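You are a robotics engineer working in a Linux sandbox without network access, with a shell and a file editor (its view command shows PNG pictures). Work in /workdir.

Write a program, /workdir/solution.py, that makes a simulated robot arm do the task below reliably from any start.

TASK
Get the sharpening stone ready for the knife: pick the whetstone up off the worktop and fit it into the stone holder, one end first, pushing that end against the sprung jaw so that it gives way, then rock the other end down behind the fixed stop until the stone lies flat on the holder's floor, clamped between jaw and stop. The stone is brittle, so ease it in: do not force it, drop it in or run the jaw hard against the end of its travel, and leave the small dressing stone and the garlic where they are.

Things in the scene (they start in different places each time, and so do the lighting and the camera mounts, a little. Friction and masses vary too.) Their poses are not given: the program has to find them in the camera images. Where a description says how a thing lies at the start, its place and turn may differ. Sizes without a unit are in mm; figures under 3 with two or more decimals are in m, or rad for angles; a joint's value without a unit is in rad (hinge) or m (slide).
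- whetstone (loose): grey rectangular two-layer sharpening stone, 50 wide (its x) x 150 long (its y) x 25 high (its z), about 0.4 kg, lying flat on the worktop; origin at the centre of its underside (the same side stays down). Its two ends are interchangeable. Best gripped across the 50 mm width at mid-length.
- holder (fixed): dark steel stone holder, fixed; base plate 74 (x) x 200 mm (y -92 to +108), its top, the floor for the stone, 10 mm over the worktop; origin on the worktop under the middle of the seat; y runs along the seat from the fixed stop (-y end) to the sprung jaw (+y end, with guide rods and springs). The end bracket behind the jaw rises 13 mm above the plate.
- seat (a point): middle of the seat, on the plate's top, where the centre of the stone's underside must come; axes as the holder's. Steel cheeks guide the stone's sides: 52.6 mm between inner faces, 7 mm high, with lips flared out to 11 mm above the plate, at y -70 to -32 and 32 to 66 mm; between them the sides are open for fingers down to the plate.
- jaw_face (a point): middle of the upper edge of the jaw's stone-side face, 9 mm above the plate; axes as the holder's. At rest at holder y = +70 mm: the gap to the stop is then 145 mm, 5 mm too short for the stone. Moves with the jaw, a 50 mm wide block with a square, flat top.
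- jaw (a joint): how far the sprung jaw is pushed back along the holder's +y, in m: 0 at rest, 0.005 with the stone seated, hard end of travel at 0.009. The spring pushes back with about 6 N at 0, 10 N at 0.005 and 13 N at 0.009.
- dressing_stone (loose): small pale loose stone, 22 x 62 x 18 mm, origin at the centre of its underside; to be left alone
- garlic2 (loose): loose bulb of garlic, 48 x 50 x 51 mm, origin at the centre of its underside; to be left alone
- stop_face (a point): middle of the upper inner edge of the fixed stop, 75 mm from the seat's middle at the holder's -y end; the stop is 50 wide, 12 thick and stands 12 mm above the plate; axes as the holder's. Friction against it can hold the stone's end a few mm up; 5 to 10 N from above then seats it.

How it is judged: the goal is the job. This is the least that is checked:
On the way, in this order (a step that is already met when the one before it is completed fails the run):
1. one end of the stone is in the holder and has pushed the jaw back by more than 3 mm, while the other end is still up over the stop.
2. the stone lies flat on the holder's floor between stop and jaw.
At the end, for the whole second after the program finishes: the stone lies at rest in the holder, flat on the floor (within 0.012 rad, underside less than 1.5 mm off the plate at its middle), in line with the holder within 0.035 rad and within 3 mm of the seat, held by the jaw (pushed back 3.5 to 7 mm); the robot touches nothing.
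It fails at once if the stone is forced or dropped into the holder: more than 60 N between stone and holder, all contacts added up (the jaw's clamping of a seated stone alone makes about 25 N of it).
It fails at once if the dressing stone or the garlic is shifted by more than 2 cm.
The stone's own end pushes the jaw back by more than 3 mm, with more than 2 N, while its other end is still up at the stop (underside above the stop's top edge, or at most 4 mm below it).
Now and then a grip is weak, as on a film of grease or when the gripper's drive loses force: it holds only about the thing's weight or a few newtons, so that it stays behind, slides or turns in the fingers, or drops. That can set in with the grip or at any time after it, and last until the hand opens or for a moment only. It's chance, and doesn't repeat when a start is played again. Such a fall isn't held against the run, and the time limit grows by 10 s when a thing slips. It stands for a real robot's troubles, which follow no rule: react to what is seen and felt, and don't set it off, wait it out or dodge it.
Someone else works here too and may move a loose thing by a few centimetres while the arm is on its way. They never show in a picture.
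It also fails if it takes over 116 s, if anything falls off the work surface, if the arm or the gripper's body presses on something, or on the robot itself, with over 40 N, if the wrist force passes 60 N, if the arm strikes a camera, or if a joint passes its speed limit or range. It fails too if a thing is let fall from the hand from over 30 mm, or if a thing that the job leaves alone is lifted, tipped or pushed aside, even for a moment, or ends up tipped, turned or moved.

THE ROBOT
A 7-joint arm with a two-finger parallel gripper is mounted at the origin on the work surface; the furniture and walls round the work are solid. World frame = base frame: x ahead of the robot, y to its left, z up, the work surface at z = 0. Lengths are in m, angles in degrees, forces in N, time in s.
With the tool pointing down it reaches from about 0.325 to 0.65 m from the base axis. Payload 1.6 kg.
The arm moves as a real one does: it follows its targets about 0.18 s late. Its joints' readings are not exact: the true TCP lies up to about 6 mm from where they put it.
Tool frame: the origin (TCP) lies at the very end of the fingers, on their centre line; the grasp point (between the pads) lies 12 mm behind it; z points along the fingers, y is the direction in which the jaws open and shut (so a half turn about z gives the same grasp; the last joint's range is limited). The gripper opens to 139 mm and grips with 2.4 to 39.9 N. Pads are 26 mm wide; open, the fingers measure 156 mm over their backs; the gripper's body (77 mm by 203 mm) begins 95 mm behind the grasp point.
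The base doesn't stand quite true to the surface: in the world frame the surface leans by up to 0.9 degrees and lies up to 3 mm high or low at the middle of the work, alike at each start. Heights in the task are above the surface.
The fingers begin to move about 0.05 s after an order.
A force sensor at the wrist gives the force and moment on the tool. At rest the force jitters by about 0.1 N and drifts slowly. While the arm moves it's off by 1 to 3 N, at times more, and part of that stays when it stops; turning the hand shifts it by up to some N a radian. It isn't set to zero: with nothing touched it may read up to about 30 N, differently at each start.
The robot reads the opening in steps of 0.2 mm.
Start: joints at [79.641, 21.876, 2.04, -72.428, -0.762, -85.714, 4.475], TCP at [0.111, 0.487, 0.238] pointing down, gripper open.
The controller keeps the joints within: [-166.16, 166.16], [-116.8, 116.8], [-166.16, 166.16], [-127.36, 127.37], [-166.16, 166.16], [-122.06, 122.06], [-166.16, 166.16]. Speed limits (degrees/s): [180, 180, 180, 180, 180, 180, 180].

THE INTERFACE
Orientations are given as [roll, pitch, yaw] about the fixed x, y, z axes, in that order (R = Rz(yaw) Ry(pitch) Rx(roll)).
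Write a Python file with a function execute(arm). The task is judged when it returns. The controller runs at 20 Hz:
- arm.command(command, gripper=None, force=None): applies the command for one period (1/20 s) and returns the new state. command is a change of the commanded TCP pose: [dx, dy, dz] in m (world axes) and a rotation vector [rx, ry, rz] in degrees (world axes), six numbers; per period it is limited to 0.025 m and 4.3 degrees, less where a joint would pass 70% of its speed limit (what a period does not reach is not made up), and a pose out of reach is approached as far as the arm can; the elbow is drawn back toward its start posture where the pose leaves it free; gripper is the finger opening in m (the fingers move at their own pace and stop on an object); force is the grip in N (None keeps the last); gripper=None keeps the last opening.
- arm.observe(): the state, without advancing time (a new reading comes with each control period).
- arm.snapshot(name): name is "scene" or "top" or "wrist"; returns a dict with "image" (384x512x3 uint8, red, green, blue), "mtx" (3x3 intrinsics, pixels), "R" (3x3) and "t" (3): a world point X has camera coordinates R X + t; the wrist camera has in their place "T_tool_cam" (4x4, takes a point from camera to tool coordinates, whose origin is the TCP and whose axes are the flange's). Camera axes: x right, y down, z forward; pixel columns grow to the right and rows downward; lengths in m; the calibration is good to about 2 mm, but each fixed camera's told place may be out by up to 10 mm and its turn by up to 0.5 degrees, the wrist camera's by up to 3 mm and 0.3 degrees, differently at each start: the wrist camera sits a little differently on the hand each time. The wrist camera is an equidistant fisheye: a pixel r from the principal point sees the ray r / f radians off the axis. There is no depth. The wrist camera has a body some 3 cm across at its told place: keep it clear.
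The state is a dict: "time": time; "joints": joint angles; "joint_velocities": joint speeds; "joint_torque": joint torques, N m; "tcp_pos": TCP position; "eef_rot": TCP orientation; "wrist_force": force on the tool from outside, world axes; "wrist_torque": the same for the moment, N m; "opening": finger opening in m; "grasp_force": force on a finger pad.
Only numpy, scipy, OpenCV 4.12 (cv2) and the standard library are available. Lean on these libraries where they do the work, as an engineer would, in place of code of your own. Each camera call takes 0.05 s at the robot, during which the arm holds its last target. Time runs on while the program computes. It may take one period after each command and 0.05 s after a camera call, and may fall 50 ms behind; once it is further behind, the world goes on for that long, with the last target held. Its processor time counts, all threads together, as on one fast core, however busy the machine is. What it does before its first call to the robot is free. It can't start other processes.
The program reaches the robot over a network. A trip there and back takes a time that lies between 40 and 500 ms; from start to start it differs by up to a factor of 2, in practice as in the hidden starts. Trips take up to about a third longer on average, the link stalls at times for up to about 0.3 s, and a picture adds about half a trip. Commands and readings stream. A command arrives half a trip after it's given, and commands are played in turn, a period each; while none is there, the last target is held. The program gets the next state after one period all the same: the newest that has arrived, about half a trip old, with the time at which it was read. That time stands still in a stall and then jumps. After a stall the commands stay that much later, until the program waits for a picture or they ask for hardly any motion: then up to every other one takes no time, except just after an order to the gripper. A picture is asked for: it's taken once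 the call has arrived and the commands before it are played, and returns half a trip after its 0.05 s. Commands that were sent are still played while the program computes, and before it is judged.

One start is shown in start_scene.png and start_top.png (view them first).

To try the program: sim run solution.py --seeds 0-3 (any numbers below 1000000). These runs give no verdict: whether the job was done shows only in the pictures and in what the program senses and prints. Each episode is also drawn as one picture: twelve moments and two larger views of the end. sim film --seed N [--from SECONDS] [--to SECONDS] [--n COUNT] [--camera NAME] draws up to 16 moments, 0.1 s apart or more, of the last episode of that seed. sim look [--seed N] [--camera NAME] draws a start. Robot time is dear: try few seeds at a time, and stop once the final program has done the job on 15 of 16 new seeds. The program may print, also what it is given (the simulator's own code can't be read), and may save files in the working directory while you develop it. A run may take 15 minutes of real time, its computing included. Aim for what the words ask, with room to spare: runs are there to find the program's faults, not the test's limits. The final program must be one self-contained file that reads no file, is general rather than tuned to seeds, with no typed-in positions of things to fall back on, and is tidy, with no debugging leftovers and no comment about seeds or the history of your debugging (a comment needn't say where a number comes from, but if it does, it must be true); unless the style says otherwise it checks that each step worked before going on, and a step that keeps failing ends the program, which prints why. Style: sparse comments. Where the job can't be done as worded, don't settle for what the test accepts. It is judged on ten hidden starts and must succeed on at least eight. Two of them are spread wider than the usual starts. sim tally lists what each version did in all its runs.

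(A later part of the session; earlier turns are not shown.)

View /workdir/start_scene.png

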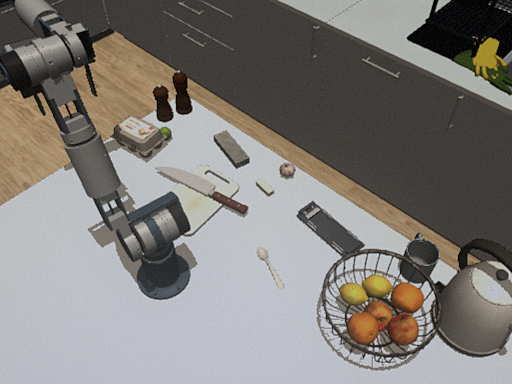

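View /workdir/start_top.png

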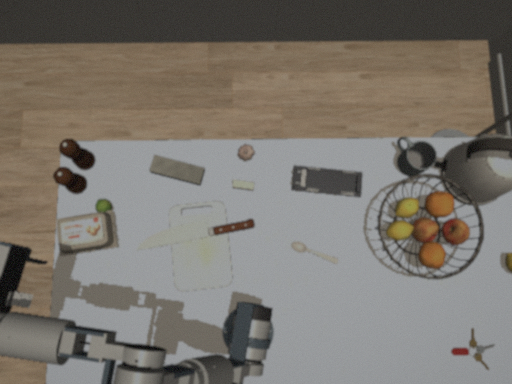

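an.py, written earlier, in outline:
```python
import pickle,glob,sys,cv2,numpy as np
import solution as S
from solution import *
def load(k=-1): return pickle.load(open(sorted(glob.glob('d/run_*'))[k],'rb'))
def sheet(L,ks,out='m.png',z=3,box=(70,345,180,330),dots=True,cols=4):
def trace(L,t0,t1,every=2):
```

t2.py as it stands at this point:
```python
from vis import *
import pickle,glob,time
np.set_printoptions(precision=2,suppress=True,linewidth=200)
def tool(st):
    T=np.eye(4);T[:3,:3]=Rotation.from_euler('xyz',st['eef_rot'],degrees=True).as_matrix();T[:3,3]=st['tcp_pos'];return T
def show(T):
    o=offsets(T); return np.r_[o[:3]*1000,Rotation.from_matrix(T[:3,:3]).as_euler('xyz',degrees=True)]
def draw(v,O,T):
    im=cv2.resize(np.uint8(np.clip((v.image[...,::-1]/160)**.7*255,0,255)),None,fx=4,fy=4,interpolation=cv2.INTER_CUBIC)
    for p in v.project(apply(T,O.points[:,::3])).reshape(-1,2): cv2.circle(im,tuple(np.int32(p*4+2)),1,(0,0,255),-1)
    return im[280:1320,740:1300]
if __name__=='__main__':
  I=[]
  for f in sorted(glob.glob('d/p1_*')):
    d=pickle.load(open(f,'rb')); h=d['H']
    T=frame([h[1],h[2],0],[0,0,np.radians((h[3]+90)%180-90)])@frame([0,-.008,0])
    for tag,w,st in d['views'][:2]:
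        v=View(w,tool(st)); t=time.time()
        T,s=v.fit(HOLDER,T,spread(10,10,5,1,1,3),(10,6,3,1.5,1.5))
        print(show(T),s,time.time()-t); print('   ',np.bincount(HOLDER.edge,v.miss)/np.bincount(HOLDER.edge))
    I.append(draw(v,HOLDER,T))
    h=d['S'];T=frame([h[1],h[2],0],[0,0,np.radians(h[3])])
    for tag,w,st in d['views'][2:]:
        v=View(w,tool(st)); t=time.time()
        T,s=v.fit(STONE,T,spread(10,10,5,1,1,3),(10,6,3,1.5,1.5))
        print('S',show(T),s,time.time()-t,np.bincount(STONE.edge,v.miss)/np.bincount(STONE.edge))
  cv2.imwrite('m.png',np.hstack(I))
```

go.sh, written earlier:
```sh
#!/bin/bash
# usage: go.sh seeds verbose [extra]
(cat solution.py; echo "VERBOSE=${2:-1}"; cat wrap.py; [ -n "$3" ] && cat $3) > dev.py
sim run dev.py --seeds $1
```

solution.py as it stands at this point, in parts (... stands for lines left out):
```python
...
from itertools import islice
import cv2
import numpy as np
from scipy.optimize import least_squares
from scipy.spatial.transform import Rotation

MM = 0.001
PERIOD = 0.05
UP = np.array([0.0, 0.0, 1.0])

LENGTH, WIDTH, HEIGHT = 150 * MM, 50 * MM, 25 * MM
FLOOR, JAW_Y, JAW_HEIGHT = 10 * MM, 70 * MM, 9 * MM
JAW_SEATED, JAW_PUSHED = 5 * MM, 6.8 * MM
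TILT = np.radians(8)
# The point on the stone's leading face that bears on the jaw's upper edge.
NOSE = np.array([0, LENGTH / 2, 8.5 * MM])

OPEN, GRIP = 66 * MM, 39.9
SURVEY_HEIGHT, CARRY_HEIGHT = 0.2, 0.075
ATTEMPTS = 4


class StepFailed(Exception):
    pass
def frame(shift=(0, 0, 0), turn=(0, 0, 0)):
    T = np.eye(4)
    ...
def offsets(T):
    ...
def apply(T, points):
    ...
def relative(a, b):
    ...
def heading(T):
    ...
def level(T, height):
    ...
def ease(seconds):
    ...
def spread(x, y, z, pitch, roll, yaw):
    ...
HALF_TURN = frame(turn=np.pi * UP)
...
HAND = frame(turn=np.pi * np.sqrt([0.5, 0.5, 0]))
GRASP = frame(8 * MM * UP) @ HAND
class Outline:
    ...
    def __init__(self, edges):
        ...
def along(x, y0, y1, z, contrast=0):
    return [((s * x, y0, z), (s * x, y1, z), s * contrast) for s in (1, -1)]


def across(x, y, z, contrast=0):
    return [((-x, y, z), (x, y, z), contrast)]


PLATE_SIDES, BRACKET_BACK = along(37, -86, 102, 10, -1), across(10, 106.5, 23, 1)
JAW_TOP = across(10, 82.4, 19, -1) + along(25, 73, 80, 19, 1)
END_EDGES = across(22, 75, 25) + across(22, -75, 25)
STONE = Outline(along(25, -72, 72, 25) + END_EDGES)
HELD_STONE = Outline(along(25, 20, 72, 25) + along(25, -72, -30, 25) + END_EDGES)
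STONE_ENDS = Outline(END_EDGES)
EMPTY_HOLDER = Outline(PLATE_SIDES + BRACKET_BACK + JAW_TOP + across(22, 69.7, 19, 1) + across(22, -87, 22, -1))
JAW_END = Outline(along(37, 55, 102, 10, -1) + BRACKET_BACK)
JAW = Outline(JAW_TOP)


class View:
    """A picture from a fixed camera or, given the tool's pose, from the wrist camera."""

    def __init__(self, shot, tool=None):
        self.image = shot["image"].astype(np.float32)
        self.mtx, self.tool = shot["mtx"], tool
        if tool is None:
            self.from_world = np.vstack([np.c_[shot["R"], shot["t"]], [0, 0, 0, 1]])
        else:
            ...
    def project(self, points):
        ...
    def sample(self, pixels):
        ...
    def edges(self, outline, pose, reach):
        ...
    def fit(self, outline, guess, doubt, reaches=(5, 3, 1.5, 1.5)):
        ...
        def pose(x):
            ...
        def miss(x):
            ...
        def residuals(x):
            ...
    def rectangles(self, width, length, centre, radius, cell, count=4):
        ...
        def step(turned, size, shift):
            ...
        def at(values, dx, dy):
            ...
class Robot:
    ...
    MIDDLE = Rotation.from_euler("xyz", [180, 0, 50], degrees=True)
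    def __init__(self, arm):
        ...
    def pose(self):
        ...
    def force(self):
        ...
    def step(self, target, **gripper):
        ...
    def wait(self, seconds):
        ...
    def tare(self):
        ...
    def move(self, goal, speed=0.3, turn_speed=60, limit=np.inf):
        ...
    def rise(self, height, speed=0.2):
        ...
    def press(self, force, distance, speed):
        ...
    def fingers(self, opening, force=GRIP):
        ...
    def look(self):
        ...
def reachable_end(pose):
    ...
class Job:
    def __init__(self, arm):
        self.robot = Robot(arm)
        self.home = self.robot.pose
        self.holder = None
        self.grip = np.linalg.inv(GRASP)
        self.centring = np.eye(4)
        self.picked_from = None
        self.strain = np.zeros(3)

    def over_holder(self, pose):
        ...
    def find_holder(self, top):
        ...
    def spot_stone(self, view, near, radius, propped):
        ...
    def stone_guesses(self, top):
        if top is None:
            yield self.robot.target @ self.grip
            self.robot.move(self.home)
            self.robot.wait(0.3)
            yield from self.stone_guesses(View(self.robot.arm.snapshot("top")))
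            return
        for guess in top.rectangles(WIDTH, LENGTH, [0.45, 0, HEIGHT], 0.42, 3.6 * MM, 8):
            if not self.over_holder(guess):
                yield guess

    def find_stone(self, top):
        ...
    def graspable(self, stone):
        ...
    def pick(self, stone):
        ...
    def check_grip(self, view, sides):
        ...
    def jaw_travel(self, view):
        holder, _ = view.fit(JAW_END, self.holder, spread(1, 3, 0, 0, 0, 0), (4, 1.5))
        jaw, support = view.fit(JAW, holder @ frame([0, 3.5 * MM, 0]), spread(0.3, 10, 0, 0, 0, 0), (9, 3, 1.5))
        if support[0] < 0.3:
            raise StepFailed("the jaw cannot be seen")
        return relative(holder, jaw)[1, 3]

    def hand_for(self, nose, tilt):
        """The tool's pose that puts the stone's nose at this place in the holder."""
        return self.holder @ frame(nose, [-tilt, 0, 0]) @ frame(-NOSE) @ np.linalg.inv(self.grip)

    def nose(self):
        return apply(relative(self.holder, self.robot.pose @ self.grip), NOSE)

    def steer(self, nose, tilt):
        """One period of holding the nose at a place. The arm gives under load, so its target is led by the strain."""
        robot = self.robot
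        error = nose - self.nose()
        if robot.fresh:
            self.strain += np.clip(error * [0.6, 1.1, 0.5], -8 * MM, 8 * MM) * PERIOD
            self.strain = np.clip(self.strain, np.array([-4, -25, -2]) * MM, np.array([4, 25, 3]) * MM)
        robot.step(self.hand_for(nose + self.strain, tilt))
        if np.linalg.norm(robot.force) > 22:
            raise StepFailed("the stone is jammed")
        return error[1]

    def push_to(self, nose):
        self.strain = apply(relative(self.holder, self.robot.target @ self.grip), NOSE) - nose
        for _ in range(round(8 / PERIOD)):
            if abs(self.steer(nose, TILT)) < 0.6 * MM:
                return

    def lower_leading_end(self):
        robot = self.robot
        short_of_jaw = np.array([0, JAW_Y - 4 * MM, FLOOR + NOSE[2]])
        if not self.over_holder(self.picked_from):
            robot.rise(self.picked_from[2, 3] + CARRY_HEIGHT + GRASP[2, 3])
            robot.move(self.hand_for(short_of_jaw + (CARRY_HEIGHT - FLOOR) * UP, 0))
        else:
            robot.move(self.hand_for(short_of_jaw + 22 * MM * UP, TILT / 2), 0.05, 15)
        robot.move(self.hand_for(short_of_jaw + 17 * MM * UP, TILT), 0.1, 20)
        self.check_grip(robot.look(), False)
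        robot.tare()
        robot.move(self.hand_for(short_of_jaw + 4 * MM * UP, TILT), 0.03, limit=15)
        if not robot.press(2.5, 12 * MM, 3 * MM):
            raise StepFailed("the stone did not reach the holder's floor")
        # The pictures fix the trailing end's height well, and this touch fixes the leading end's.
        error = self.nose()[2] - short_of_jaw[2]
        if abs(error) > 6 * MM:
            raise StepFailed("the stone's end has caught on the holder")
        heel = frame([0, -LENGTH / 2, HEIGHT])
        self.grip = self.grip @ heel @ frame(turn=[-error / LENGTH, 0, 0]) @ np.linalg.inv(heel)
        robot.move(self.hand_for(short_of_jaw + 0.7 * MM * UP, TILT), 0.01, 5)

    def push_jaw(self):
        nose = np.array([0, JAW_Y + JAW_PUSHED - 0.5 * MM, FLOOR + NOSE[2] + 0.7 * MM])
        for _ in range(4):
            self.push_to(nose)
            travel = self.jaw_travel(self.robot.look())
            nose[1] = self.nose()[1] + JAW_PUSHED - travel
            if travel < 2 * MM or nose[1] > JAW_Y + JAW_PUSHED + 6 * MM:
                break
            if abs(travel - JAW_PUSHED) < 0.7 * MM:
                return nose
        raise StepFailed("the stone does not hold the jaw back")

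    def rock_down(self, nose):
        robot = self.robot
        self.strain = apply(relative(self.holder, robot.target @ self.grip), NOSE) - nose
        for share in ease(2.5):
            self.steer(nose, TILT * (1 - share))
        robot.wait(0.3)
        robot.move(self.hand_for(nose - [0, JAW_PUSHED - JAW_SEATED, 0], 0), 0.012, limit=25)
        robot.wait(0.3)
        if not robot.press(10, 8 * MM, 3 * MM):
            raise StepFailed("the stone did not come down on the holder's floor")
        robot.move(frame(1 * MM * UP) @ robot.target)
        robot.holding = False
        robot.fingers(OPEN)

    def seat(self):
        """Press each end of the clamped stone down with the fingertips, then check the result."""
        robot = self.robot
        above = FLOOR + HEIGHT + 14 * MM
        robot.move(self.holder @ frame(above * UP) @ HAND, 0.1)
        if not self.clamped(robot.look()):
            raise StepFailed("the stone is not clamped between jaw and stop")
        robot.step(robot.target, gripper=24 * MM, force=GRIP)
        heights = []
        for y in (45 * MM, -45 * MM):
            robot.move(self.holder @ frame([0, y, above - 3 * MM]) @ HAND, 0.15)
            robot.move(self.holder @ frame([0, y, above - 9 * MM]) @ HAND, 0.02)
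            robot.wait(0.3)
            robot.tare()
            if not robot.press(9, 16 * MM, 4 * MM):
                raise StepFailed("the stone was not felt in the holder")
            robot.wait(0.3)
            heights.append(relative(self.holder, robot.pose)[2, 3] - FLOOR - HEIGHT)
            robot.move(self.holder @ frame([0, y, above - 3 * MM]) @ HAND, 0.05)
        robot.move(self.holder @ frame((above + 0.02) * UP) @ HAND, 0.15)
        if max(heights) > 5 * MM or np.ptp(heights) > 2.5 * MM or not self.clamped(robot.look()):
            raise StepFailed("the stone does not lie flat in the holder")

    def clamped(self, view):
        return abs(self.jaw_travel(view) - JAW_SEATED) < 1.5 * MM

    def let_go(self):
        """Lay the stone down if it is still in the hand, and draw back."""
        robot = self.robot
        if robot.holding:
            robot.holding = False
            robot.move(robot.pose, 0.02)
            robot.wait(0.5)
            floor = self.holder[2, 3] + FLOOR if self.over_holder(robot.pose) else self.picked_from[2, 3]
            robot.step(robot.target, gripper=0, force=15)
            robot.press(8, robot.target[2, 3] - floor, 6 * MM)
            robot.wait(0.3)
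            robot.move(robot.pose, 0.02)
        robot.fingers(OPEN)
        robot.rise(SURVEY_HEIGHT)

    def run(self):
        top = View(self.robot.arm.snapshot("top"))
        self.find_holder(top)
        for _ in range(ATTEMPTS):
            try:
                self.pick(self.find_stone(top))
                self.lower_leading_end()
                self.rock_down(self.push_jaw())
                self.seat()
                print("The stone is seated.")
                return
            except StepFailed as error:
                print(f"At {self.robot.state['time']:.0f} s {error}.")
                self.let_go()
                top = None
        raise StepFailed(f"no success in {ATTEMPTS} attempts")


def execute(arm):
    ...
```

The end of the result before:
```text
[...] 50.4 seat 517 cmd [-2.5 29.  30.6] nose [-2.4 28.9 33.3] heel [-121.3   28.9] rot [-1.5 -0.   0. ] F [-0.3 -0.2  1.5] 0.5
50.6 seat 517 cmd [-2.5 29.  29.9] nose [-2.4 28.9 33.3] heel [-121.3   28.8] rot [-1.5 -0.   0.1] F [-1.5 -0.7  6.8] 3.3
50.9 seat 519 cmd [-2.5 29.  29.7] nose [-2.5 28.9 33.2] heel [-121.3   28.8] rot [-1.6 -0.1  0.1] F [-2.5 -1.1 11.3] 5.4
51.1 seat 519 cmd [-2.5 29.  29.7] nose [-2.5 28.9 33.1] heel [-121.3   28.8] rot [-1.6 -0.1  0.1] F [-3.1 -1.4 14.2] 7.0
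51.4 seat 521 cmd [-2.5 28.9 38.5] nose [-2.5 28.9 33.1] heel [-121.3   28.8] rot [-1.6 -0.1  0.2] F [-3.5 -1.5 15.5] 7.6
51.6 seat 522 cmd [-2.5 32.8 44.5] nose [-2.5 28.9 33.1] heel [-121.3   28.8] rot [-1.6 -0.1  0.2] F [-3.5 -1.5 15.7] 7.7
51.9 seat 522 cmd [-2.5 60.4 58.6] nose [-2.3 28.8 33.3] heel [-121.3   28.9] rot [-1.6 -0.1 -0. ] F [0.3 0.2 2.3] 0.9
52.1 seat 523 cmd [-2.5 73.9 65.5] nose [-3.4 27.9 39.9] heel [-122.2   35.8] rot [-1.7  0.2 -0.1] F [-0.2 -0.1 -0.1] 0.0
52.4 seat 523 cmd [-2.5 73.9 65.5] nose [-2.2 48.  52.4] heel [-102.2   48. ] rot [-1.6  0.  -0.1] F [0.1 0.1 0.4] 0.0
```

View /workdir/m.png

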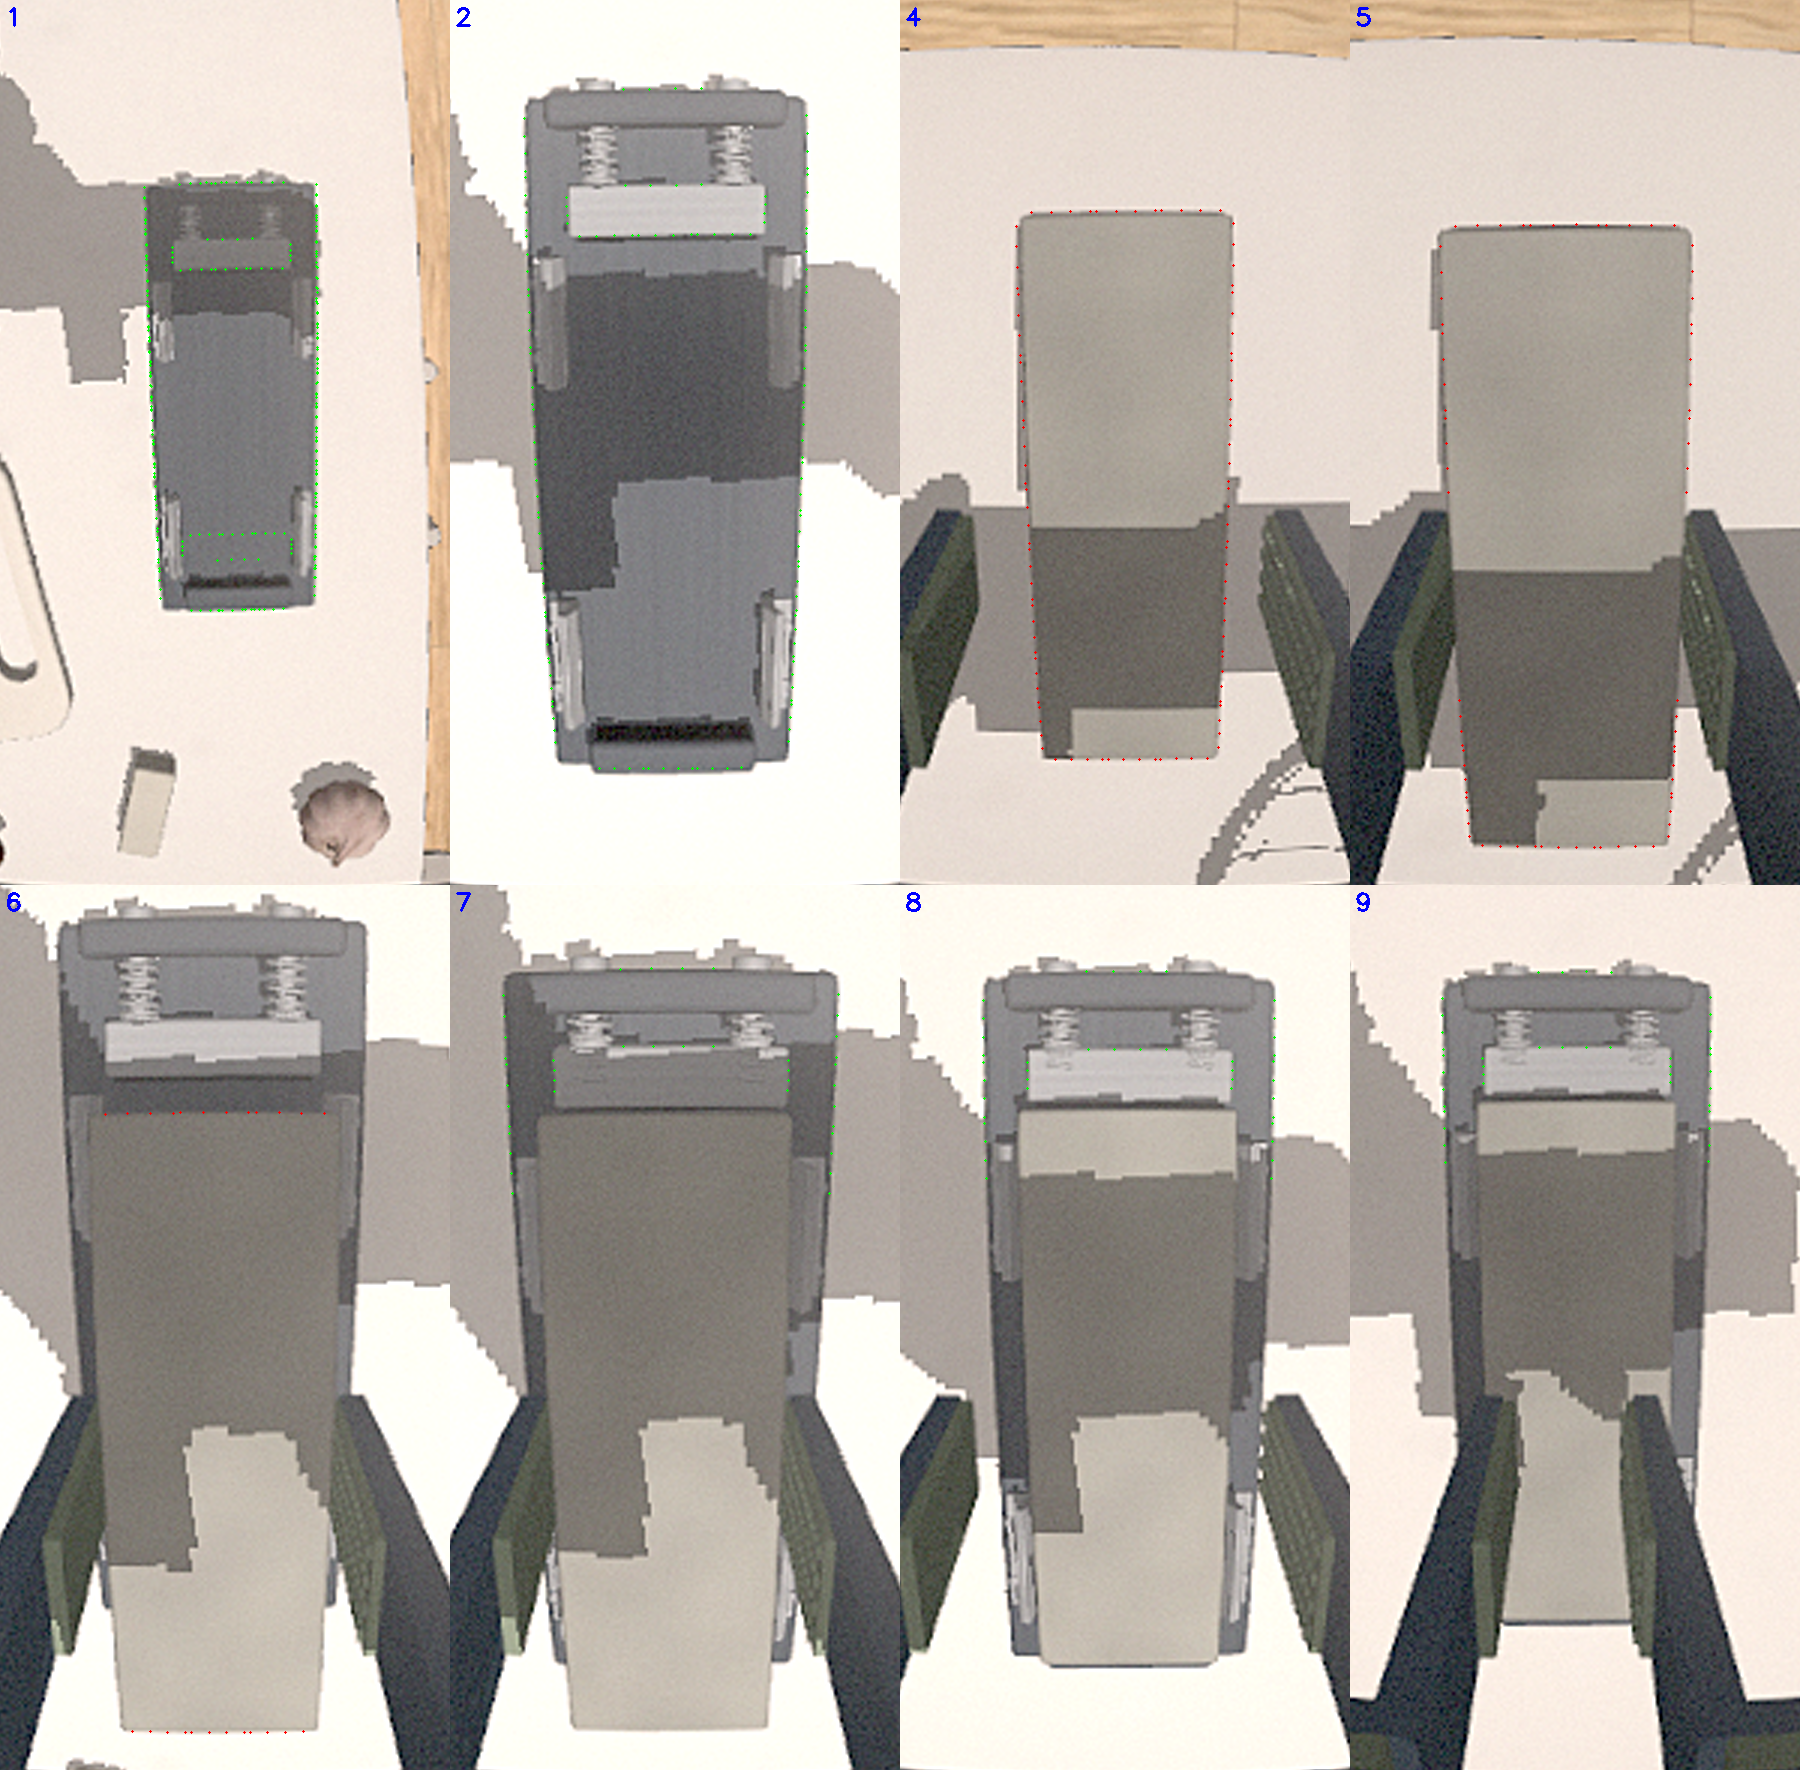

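```bash
cd /workdir; cat > t5.py <<'E'
from an import *
sh=lambda T:np.r_[offsets(T)[:3]*1e3,np.degrees(offsets(T)[3:])]
L=load()
v=View(*L['views'][2][:2]);T=[f[2] for f in L['fits'] if f[0]==2][0]
def res(v,O,p,r=4):
    f,n,st=v.edges(O,p,r); c=v.project(apply(p,O.points[:,9:11].mean(1))); return ((f-c)*n).sum(1).round(1)
print(res(v,EMPTY_HOLDER,T))
for y0,z in((106.5,23),(82.4,19),(69.7,19),(-87,22)):
    px=v.project(apply(T,np.array([[[x,y,z] for y in np.arange(y0-5,y0+5.1,.5)] for x in np.arange(-10,10,.5)])*MM));print(y0,v.sample(px).mean((0,2)).round())
sheet(L,[2],z=7,box=(70,320,190,320),cols=1)
E
python3 t5.py
```

View /workdir/m.png

```text
[ 0.  -0.1 -0.  -0.1  0.2  0.1  0.1 -0.   0.2 -0.1  0.   0.   0.   0.1  0.2 -0.  -0.1 -0.  -0.   0.  -0.2 -0.1  0.1  0.   0.7 -0.1  0.1 -0.9 -0.2 -0.   0.2 -1.9 -1.8 -1.7]
106.5 [ 72.  72.  72.  72.  72.  72.  71.  69.  57.  62.  85. 115. 151. 169. 171. 166. 165. 165. 165. 165. 165.]
82.4 [118. 116. 114. 114. 115. 116. 117. 118. 122. 113.  85.  60.  52.  58.  67.  71.  71.  69.  69.  70.  70.]
69.7 [ 65.  65.  65.  65.  66.  68.  65.  53.  31.  40.  77. 107. 119. 116. 114. 114. 115. 116. 117. 116. 114.]
-87 [170. 174. 176. 173. 167. 141. 105.  72.  55.  55.  53.  55.  57.  58.  58.  59.  60.  60.  60.  60.  60.]
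```

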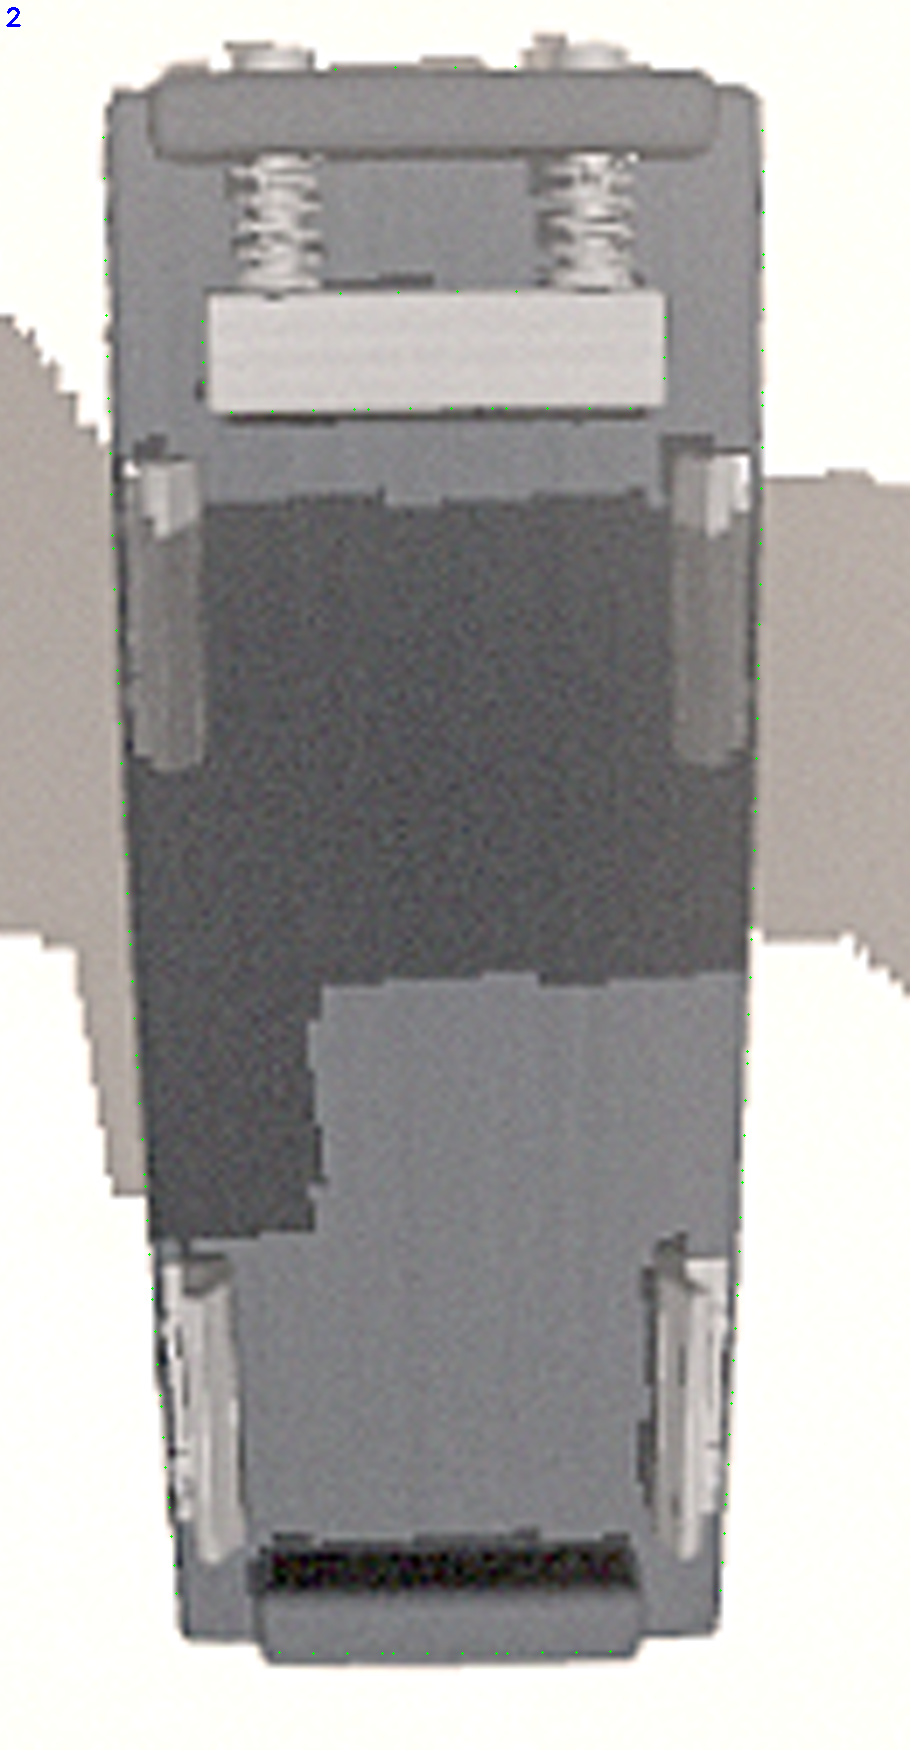

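```bash
cd /workdir; cat > t6.py <<'E'
from an import *
import t2
sh=lambda T:np.r_[offsets(T)[:3]*1e3,np.degrees(offsets(T)[3:])]
cases=[]
for k in (-1,-2):
    L=load(k); cases.append((L['views'][2][:2],L['views'][-1][3],L['views'][4][:2],[f[2] for f in L['fits'] if f[0]==4 and f[3].mean()>.8][0]))
for f,g in zip(sorted(glob.glob('d/p1_*')),([402.5,-210.4,-3.4,-5.45],[445.8,-146.8,-5.7,12.36],[479,-256.3,-4.6,10.06])):
    d=pickle.load(open(f,'rb')); _,w,st=d['views'][1]; cases.append(((w,t2.tool(st)),frame(np.array(g[:3])*MM,[0,0,np.radians(g[3])]),None,None))
WID=Outline(PLATE_SIDES+across(22,69.7,19,1)); LEN=Outline(PLATE_SIDES[:1]+across(22,69.7,19,1)+across(22,-87,22,-1))
SW=Outline(along(25,-72,72,25)+END_EDGES[:1]);SL=Outline(along(25,-72,72,25)[:1]+END_EDGES)
for gam in (1,1.6,2.2):
  print(gam)
  for a,H,b,S_ in cases:
    v=View(*a); v.image=(v.image/100)**gam*100
    z=[v.fit(O,H,spread(3,3,10,.01,.01,1))[0][2,3]*1e3 for O in (WID,LEN)]
    T,s=v.fit(EMPTY_HOLDER,H,spread(3,3,4,.7,.7,1))
    f,n,st=v.edges(EMPTY_HOLDER,T,3); c=v.project(apply(T,EMPTY_HOLDER.points[:,9:11].mean(1))); r=((f-c)*n).sum(1)
    o=''
    if b:
        v=View(*b); v.image=(v.image/100)**gam*100; o=np.array([v.fit(O,level(S_,S_[2,3]),spread(3,3,10,.01,.01,1))[0][2,3]*1e3 for O in (SW,SL)])
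    print(np.array(z),sh(T)[2:5],np.bincount(EMPTY_HOLDER.edge,r)/np.bincount(EMPTY_HOLDER.edge),o)
E
python3 t6.py
```

```text
1
[-9.55 -6.59] [-8.69 -1.67 -0.01] [ 0.13 -0.11  0.86  0.06  0.02 -0.86  0.11 -0.35] [-2.33 -2.08]
[-5.41 -4.03] [-4.69 -1.24 -0.13] [ 0.1  -0.19  0.07  0.19  0.08 -0.86  0.01 -0.21] [-8.44 -8.27]
[-4.23 -0.28] [-3.41 -1.36  0.15] [ 0.09 -0.08 -0.05  0.3  -0.04 -0.37  0.08 -0.38] 
[-6.37 -3.84] [-5.68 -0.94  0.5 ] [ 0.13 -0.06  0.1   0.56 -0.23 -0.45  0.01 -0.17] 
[-5.41 -2.11] [-5.36 -0.23 -0.14] [-0.01  0.01 -0.18  0.05  0.18 -0.78  0.04 -1.72] 
1.6
[-9.22 -6.39] [-8.44 -1.68 -0.03] [ 0.12 -0.1   0.87 -0.02  0.03 -0.95  0.17 -0.25] [-2.17 -2.  ]
[-5.04 -3.84] [-4.51 -1.16 -0.22] [ 0.07 -0.15  0.03  0.07  0.07 -1.    0.04 -0.36] [-8.12 -8.05]
[-3.88 -0.13] [-3.15 -1.38 -0.05] [ 0.07 -0.07 -0.19  0.17  0.13 -0.51  0.11 -0.28] 
[-5.94 -3.5 ] [-5.32 -0.94  0.45] [ 0.11 -0.04 -0.09  0.25 -0.23 -0.68  0.04 -0.14] 
[-4.99 -2.  ] [-4.26 -0.93 -0.41] [ 0.1  -0.08 -0.04  0.02  0.19 -0.86  0.13 -0.35] 
2.2
[-8.9  -6.24] [-8.22 -1.65 -0.04] [ 0.11 -0.08  0.84 -0.09  0.06 -1.02  0.21 -0.2 ] [-2.06 -1.92]
[-4.69 -3.7 ] [-4.32 -1.1  -0.25] [ 0.06 -0.11 -0.   -0.02  0.09 -1.1   0.08 -0.4 ] [-7.83 -7.79]
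[-3.53 -0.02] [-2.9  -1.33 -0.08] [ 0.06 -0.06 -0.27  0.05  0.24 -0.59  0.14 -0.22] 
[-5.53 -3.22] [-5.   -0.91  0.42] [ 0.1  -0.02 -0.25  0.   -0.2  -0.82  0.13 -0.11] 
[-4.65 -1.91] [-3.98 -0.9  -0.34] [ 0.09 -0.06 -0.02 -0.07  0.27 -0.93  0.15 -0.24]
```

```bash
cd /workdir; python3 - <<'E'
s=open('solution.py').read()
def rep(a,b):
    global s
    assert s.count(a)==1,a
    s=s.replace(a,b)
a=s.index("PLATE_SIDES, BRACKET"); b=s.index("END_EDGES =")
s=s[:a]+'''PLATE_SIDES = along(37, -86, 102, 9, -1)
BRACKET_BACK, STOP_BACK = across(10, 106.5, 23, 1), across(22, -87, 22, -1)
JAW_FRONT, JAW_BACK, JAW_SIDES = across(22, 69.7, 19, 1), across(10, 82.4, 19, -1), along(24.7, 73, 80, 19, 1)
'''+s[b:]
a=s.index("EMPTY_HOLDER = "); b=s.index("\n\nclass View")
s=s[:a]+'''EMPTY_HOLDER = Outline(PLATE_SIDES + BRACKET_BACK + STOP_BACK + JAW_FRONT + JAW_BACK + JAW_SIDES)
JAW = Outline(JAW_BACK + JAW_SIDES)
'''+s[b:]
rep("5 * MM, 6.8 * MM","5 * MM, 7 * MM")
a=s.index("        holder, _ = view.fit(JAW_END"); b=s.index("    def hand_for")
s=s[:a]+'''        jaw, support = view.fit(JAW, self.holder @ frame([0, 3.5 * MM, 0]), spread(1, 10, 0, 0, 0, 0), (9, 3, 1.5))
        if support[0] < 0.3:
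            raise StepFailed("the jaw cannot be seen")
        return relative(self.holder, jaw)[1, 3]

'''+s[b:]
a=s.index("    def steer("); b=s.index("    def lower_leading_end")
s=s[:a]+'''    def steer(self, nose, tilt):
        """One period of steering the nose to a place. The arm gives under load, so its target has to lead."""
        robot = self.robot
        if robot.fresh:
            rate = (nose - self.nose()) * [0.6, 1.3, 0.5] + max(robot.force[2] - 2, 0) * 0.2 * MM * UP
            aim = apply(relative(self.holder, robot.target @ self.grip), NOSE) + rate.clip(-8 * MM, 8 * MM) * PERIOD
            self.lead = np.clip(aim - nose, np.array([-4, -25, -2]) * MM, np.array([4, 25, 3]) * MM)
        robot.step(self.hand_for(nose + self.lead, tilt))
        if np.linalg.norm(robot.force) > 22:
            raise StepFailed("the stone is jammed")

'''+s[b:]
rep('''        if robot.fresh:
            rate = (nose - self.nose()) * [0.6, 1.3, 0.5] + max(robot.force[2] - 2, 0) * 0.2 * MM * UP
            aim = apply(relative(self.holder, robot.target @ self.grip), NOSE) + rate.clip(-8 * MM, 8 * MM) * PERIOD
            self.lead = np.clip(aim - nose, np.array([-4, -25, -2]) * MM, np.array([4, 25, 3]) * MM)
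        robot.step(self.hand_for(nose + self.lead, tilt))
''','''        lead = self.nose(robot.target) - nose
        if robot.fresh:
            rate = (nose - self.nose(robot.pose)) * [0.6, 1.3, 0.5] + max(robot.force[2] - 2, 0) * 0.2 * MM * UP
            lead += rate.clip(-8 * MM, 8 * MM) * PERIOD
        robot.step(self.hand_for(nose + lead.clip(-MOST_LEAD, MOST_LEAD), tilt))
''')
rep('''    def nose(self):
        return apply(relative(self.holder, self.robot.pose @ self.grip), NOSE)''','''    def nose(self, tool):
        return apply(relative(self.holder, tool @ self.grip), NOSE)''')
rep("        self.strain = np.zeros(3)\n","        self.last_held = None\n")
rep("OPEN, GRIP =","MOST_LEAD = np.array([4, 25, 3]) * MM\nOPEN, GRIP =")
rep("error = self.nose()[2]","error = self.nose(robot.pose)[2]")
a=s.index("    def push_jaw"); b=s.index("        for share in ease(2.5)")
s=s[:a]+'''    def push_jaw(self):
        robot = self.robot
        nose = np.array([0, JAW_Y + JAW_SEATED, FLOOR + NOSE[2] + 0.7 * MM])
        # The spring's preload keeps the jaw still while the force builds, which shows just where it is.
        for _ in range(round(4 / PERIOD)):
            self.steer(nose, TILT)
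            contact = self.nose(robot.pose)[1]
            if -robot.force @ self.holder[:3, 1] > 4 and contact > JAW_Y - 3 * MM:
                break
        else:
            raise StepFailed("the jaw was not felt")
        nose[1] = contact + JAW_PUSHED
        for _ in range(3):
            for _ in range(round(6 / PERIOD)):
                self.steer(nose, TILT)
                if abs(self.nose(robot.pose)[1] - nose[1]) < 0.7 * MM:
                    break
            travel = self.jaw_travel(robot.look())
            if abs(travel - JAW_PUSHED) < 0.9 * MM:
                nose[1] = self.nose(robot.pose)[1] + (JAW_PUSHED - travel) / 2
                return nose
            nose[1] = self.nose(robot.pose)[1] + JAW_PUSHED - travel
            if travel < 2 * MM or nose[1] > JAW_Y + JAW_PUSHED + 6 * MM:
                break
        raise StepFailed("the stone does not hold the jaw back")

    def rock_down(self, nose):
        robot = self.robot
'''+s[b:]
rep("robot.press(10, 8 * MM, 3 * MM)","robot.press(8, 8 * MM, 3 * MM)")
rep("robot.press(9, 16 * MM, 4 * MM)","robot.press(6.5, 16 * MM, 4 * MM)")
rep("< 1.5 * MM\n\n    def let_go","< 2 * MM\n\n    def let_go")
rep("yield self.robot.target @ self.grip","yield self.last_held")
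rep('''        """Lay the stone down if it is still in the hand, and draw back."""
        robot = self.robot
''','''        """Say what went wrong, lay the stone down if it is still in the hand, and open the fingers."""
        robot = self.robot
        print(f"At {robot.state['time']:.0f} s {error}.")
        self.last_held = robot.pose @ self.grip
''')
rep("def let_go(self)","def let_go(self, error)")
a=s.index("        robot.rise(SURVEY_HEIGHT)\n\n    def run"); b=s.index("        raise StepFailed(f\"no success")
s=s[:a]+'''
    def insert(self):
        self.lower_leading_end()
        try:
            self.rock_down(self.push_jaw())
        except StepFailed as error:
            # The stone may have gone in all the same; seating it starts with a look.
            self.let_go(error)
        self.seat()

    def run(self):
        top = View(self.robot.arm.snapshot("top"))
        self.find_holder(top)
        for _ in range(ATTEMPTS):
            try:
                self.pick(self.find_stone(top))
                self.insert()
                print("The stone is seated.")
                return
            except StepFailed as error:
                self.let_go(error)
                self.robot.rise(SURVEY_HEIGHT)
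                top = None
'''+s[b:]
rep("TILT), 0.1, 20)","TILT), 0.1, 20, limit=20)")
open('solution.py','w').write(s)
E
./go.sh 2-5 1 | grep -v "EMPTY.* 0\.  "
```

```text
seed 2: ran (59.57 s, 0.72 s of it while the program computed)
  peaks (forces smoothed over 0.04 s; joint_speed as a share of its limit): {'wrist_N': 13.36, 'joint_speed': 0.3}; upsets: ['whetstone was moved 19 mm at 11.9 s']
  printed:
    view 1 t=5.1 err [2.56 0.04 1.14] F [ 0.06 -0.05 -0.13] op 138.7 v 2.23
        EMPTY_HOLDER [ 439.92 -176.18   -2.19   -0.79    0.09  -17.24] [0.99 0.97 0.94 0.99 0.99 0.99 0.99 0.97]
    view 2 t=7.5 err [1.63 0.13 0.3 ] F [-0.05 -0.05 -0.09] op 138.7 v 1.03
        EMPTY_HOLDER [ 440.04 -175.67   -4.48   -1.03    0.21  -17.19] [0.99 0.98 0.94 0.98 0.98 0.99 1.   1.  ]
    view 3 t=11.1 err [ 0.43 -1.13  0.98] F [ 0.01 -0.19 -0.09] op 138.7 v 1.03
        STONE [427.15 178.46   1.67   0.02  -0.58 162.1 ] [0.98 0.65 0.99 0.96]
    view 4 t=13.6 err [ 0.16 -0.12  0.98] F [-0.29 -0.33  0.2 ] op 66.1 v 0.36
    At 14 s the stone is not where it was.
    view 5 t=17.0 err [0.21 0.38 1.15] F [ 0.02 -0.29  0.01] op 66.1 v 0.34
        STONE [442.16 168.36  -0.71   0.14   0.43 162.39] [0.92 0.97 0.99 0.99]
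    view 6 t=19.5 err [0.35 0.03 1.08] F [ 0.11 -0.03 -0.06] op 66.1 v 0.13
        STONE [442.21 168.93  -6.09  -0.02   0.14 162.01] [0.93 0.96 1.   1.  ]
    view 7 t=24.0 err [-0.05 -0.19  0.91] F [-0.35 -0.1  -4.35] op 49.8 v 0.20
        HELD_STONE [-0.1  -0.4  -2.22 -0.81  0.   -0.03] [0.98 0.99 0.98 0.99 1.   1.  ]
    view 8 t=27.9 err [-0.17 -0.54  0.8 ] F [-0.15 -0.13 -4.28] op 49.8 v 0.96
        STONE_ENDS [-0.1  -0.81 -2.33 -0.37  0.   -0.03] [1. 1.]
    view 9 t=36.6 err [ -6.86 -11.28   5.22] F [ -5.95 -10.51   2.38] op 49.8 v 0.05
        JAW [0.08 6.29 0.   0.   0.   0.  ] [1. 1. 1.]
    view 10 t=47.7 err [ 0.15 -0.15  0.93] F [-0.24 -0.18  4.29] op 66.1 v 0.07
        JAW [ 0.21  5.13 -0.    0.    0.    0.  ] [1.   0.99 0.99]
    view 11 t=58.1 err [-0.07 -0.96  0.93] F [-0.22 -0.23  0.2 ] op 24.0 v 0.84
        JAW [-0.    5.22 -0.    0.    0.    0.  ] [1.   0.96 0.96]
    The stone is seated.
seed 3: ran (57.6 s, 0.63 s of it while the program computed)
  peaks (forces smoothed over 0.04 s; joint_speed as a share of its limit): {'wrist_N': 12.41, 'joint_speed': 0.23}; upsets: ['whetstone was moved 25 mm at 9.0 s']
  printed:
    view 1 t=3.5 err [2.1  0.51 1.11] F [ 0.03 -0.   -0.34] op 138.7 v 0.67
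        EMPTY_HOLDER [448.55 267.22  -6.56  -0.89   0.06 -13.01] [0.97 0.98 0.84 0.97 0.91 0.94 1.   0.99]
    view 2 t=6.0 err [1.88 0.04 0.99] F [ 0.11  0.1  -0.34] op 138.7 v 0.28
        EMPTY_HOLDER [448.29 267.46  -8.04  -1.5    0.19 -12.85] [0.98 0.98 1.   0.92 0.76 1.   0.98 0.88]
    view 3 t=10.8 err [ 0.67 -0.1   0.32] F [-0.17 -0.94 -0.17] op 138.7 v 2.77
        STONE [ 353.06 -210.45    2.37    0.69    0.34   55.44] [0.98 0.95 0.98 0.97]
    view 4 t=13.3 err [-0.04  0.08 -0.24] F [-0.34 -0.79 -0.15] op 65.9 v 0.97
        STONE [ 352.98 -209.74   -2.25    0.83    0.58   55.5 ] [0.99 0.94 0.92 1.  ]
    view 5 t=17.8 err [0.04 0.06 0.25] F [-0.02  0.13 -4.45] op 49.8 v 0.20
        HELD_STONE [-0.54 -0.76 -0.18  0.6  -0.01  0.  ] [0.97 0.99 0.99 0.99 1.   0.98]
    view 6 t=22.7 err [ 0.24 -0.3   0.43] F [ 0.51  0.88 -4.02] op 49.8 v 1.61
        STONE_ENDS [-0.54  0.39  0.07 -0.3  -0.01  0.  ] [1.   0.97]
    view 7 t=31.9 err [ -3.18 -12.54   0.48] F [ -7.14 -10.16   4.6 ] op 49.8 v 0.07
        JAW [0.42 8.04 0.   0.   0.   0.  ] [1.   0.82 0.98]
    view 8 t=36.2 err [-2.52 -9.2  -1.06] F [-6.84 -8.95  5.83] op 49.8 v 0.03
        JAW [0.42 7.39 0.   0.   0.   0.  ] [1.   0.76 0.99]
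    view 9 t=45.1 err [-0.02  0.08  0.23] F [-0.04 -0.02  4.  ] op 66.1 v 0.06
        JAW [ 0.18  5.41 -0.    0.    0.    0.  ] [1.   0.96 0.95]
    view 10 t=56.2 err [ 0.37 -0.47  0.29] F [ 0.03 -0.24  0.04] op 24.0 v 0.49
        JAW [0.01 5.33 0.   0.   0.   0.  ] [1.   0.93 0.88]
    The stone is seated.
seed 4: ran (59.47 s, 0.46 s of it while the program computed)
  peaks (forces smoothed over 0.04 s; joint_speed as a share of its limit): {'wrist_N': 12.86, 'joint_speed': 0.37}
  printed:
    view 1 t=5.7 err [2.04 0.14 1.28] F [0.2  0.07 0.02] op 138.7 v 1.76
        EMPTY_HOLDER [ 434.42 -275.57   -4.18   -0.63    0.09  -12.2 ] [0.98 0.97 0.95 1.   0.99 1.   0.95 0.85]
    view 2 t=8.3 err [1.82 0.11 0.81] F [ 0.09  0.36 -0.13] op 138.7 v 0.63
        EMPTY_HOLDER [ 435.59 -275.57   -5.03   -1.12    0.23  -12.13] [0.98 0.98 0.95 0.98 0.97 1.   0.99 0.86]
    view 3 t=13.3 err [ 0.37 -0.84  0.47] F [-0.3   1.39  0.43] op 138.7 v 0.59
        STONE [453.86 311.09  -8.46  -0.34  -0.63 118.2 ] [0.98 0.91 0.97 0.96]
    view 4 t=15.9 err [0.17 0.03 0.58] F [-0.13  1.07  0.25] op 65.9 v 0.13
        STONE [453.25 310.84 -11.25   0.38   0.75 118.17] [0.98 0.99 1.   1.  ]
    view 5 t=20.4 err [-0.1   0.07  0.39] F [-0.04  0.04 -5.17] op 49.8 v 0.09
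        HELD_STONE [-0.57  0.27 -0.61 -0.58 -0.    0.06] [1.   0.99 0.97 0.99 1.   0.98]
    view 6 t=25.6 err [-0.09 -0.57  0.59] F [ 0.34 -1.04 -4.93] op 49.8 v 0.42
        STONE_ENDS [-0.57 -0.49 -0.78  0.12 -0.    0.06] [0.99 0.99]
    view 7 t=33.9 err [ -5.08 -10.6    3.93] F [ -3.74 -10.94  -0.09] op 49.8 v 0.03
        JAW [-0.19  5.8   0.    0.   -0.    0.  ] [1.   0.94 0.96]
    view 8 t=36.2 err [ -5.88 -11.46   5.07] F [ -4.57 -11.3    0.56] op 49.8 v 0.03
        JAW [-0.18  6.25 -0.    0.   -0.    0.  ] [1.   0.95 0.96]
    view 9 t=48.1 err [-0.23 -0.39  0.45] F [-0.02  0.01  4.44] op 66.1 v 0.24
        JAW [-0.03  5.02 -0.    0.   -0.    0.  ] [1.   0.85 0.86]
    view 10 t=58.0 err [-0.62 -1.05  0.43] F [0.07 0.04 0.33] op 24.0 v 0.35
        JAW [ 0.12  5.21 -0.    0.   -0.    0.  ] [1.   0.59 0.99]
    The stone is seated.
seed 5: ran (49.41 s, 0.58 s of it while the program computed)
  peaks (forces smoothed over 0.04 s; joint_speed as a share of its limit): {'wrist_N': 14.63, 'joint_speed': 0.23}
  printed:
    view 1 t=4.0 err [2.48 0.58 0.87] F [-0.09 -0.21 -0.04] op 138.7 v 0.32
        EMPTY_HOLDER [450.57 217.24  -7.9   -0.77   0.25 -17.66] [0.97 0.98 0.94 0.98 0.97 1.   1.   0.97]
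    view 2 t=6.6 err [1.85 0.01 0.89] F [0.22 0.09 0.08] op 138.7 v 0.18
        EMPTY_HOLDER [449.32 217.34  -9.81  -1.43   0.37 -17.58] [0.98 0.99 0.97 0.97 0.95 1.   1.   0.98]
    view 3 t=11.2 err [ 1.45 -0.46 -0.07] F [ 0.97 -0.1  -0.08] op 138.7 v 1.00
        STONE [ 436.45 -263.77   -1.41   -0.42   -0.78  122.46] [0.97 0.86 0.96 0.95]
    view 4 t=13.9 err [-0.03  0.14 -0.17] F [ 0.81 -0.26 -0.07] op 66.1 v 0.31
        STONE [ 434.42 -261.82   -4.55    0.32    0.42  122.66] [0.98 0.98 0.99 1.  ]
    view 5 t=18.6 err [-0.05  0.15  0.35] F [-0.02  0.23 -4.2 ] op 49.8 v 0.09
        HELD_STONE [ 0.59  0.08  3.73 -0.88 -0.    0.03] [0.2  1.   0.11 0.99 1.   0.98]
    view 6 t=23.2 err [ 0.24 -0.32  0.5 ] F [-0.95  0.41 -4.2 ] op 49.8 v 0.63
        STONE_ENDS [ 0.59 -0.62  3.59 -0.28 -0.    0.03] [0.97 0.99]
    view 7 t=30.1 err [ -3.62 -10.66   2.38] F [-8.39 -9.67  8.25] op 49.8 v 0.06
        JAW [0.52 6.55 0.   0.   0.   0.  ] [1. 1. 1.]
    view 8 t=37.9 err [ 0.17 -0.08  0.35] F [ 0.1  -0.33  3.9 ] op 66.1 v 0.07
        JAW [0.23 5.32 0.   0.   0.   0.  ] [1.   0.98 0.98]
    view 9 t=47.9 err [ 0.3  -0.41  0.38] F [-0.1   0.27 -0.18] op 24.0 v 0.34
        JAW [0.19 5.36 0.   0.   0.   0.  ] [1.   0.99 0.99]
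    The stone is seated.
seed 2 drawn, picture: /workdir/pics/film_10_2.png
seed 3 drawn, picture: /workdir/pics/film_10_3.png
seed 4 drawn, picture: /workdir/pics/film_10_4.png
seed 5 drawn, picture: /workdir/pics/film_10_5.png
4 run
```

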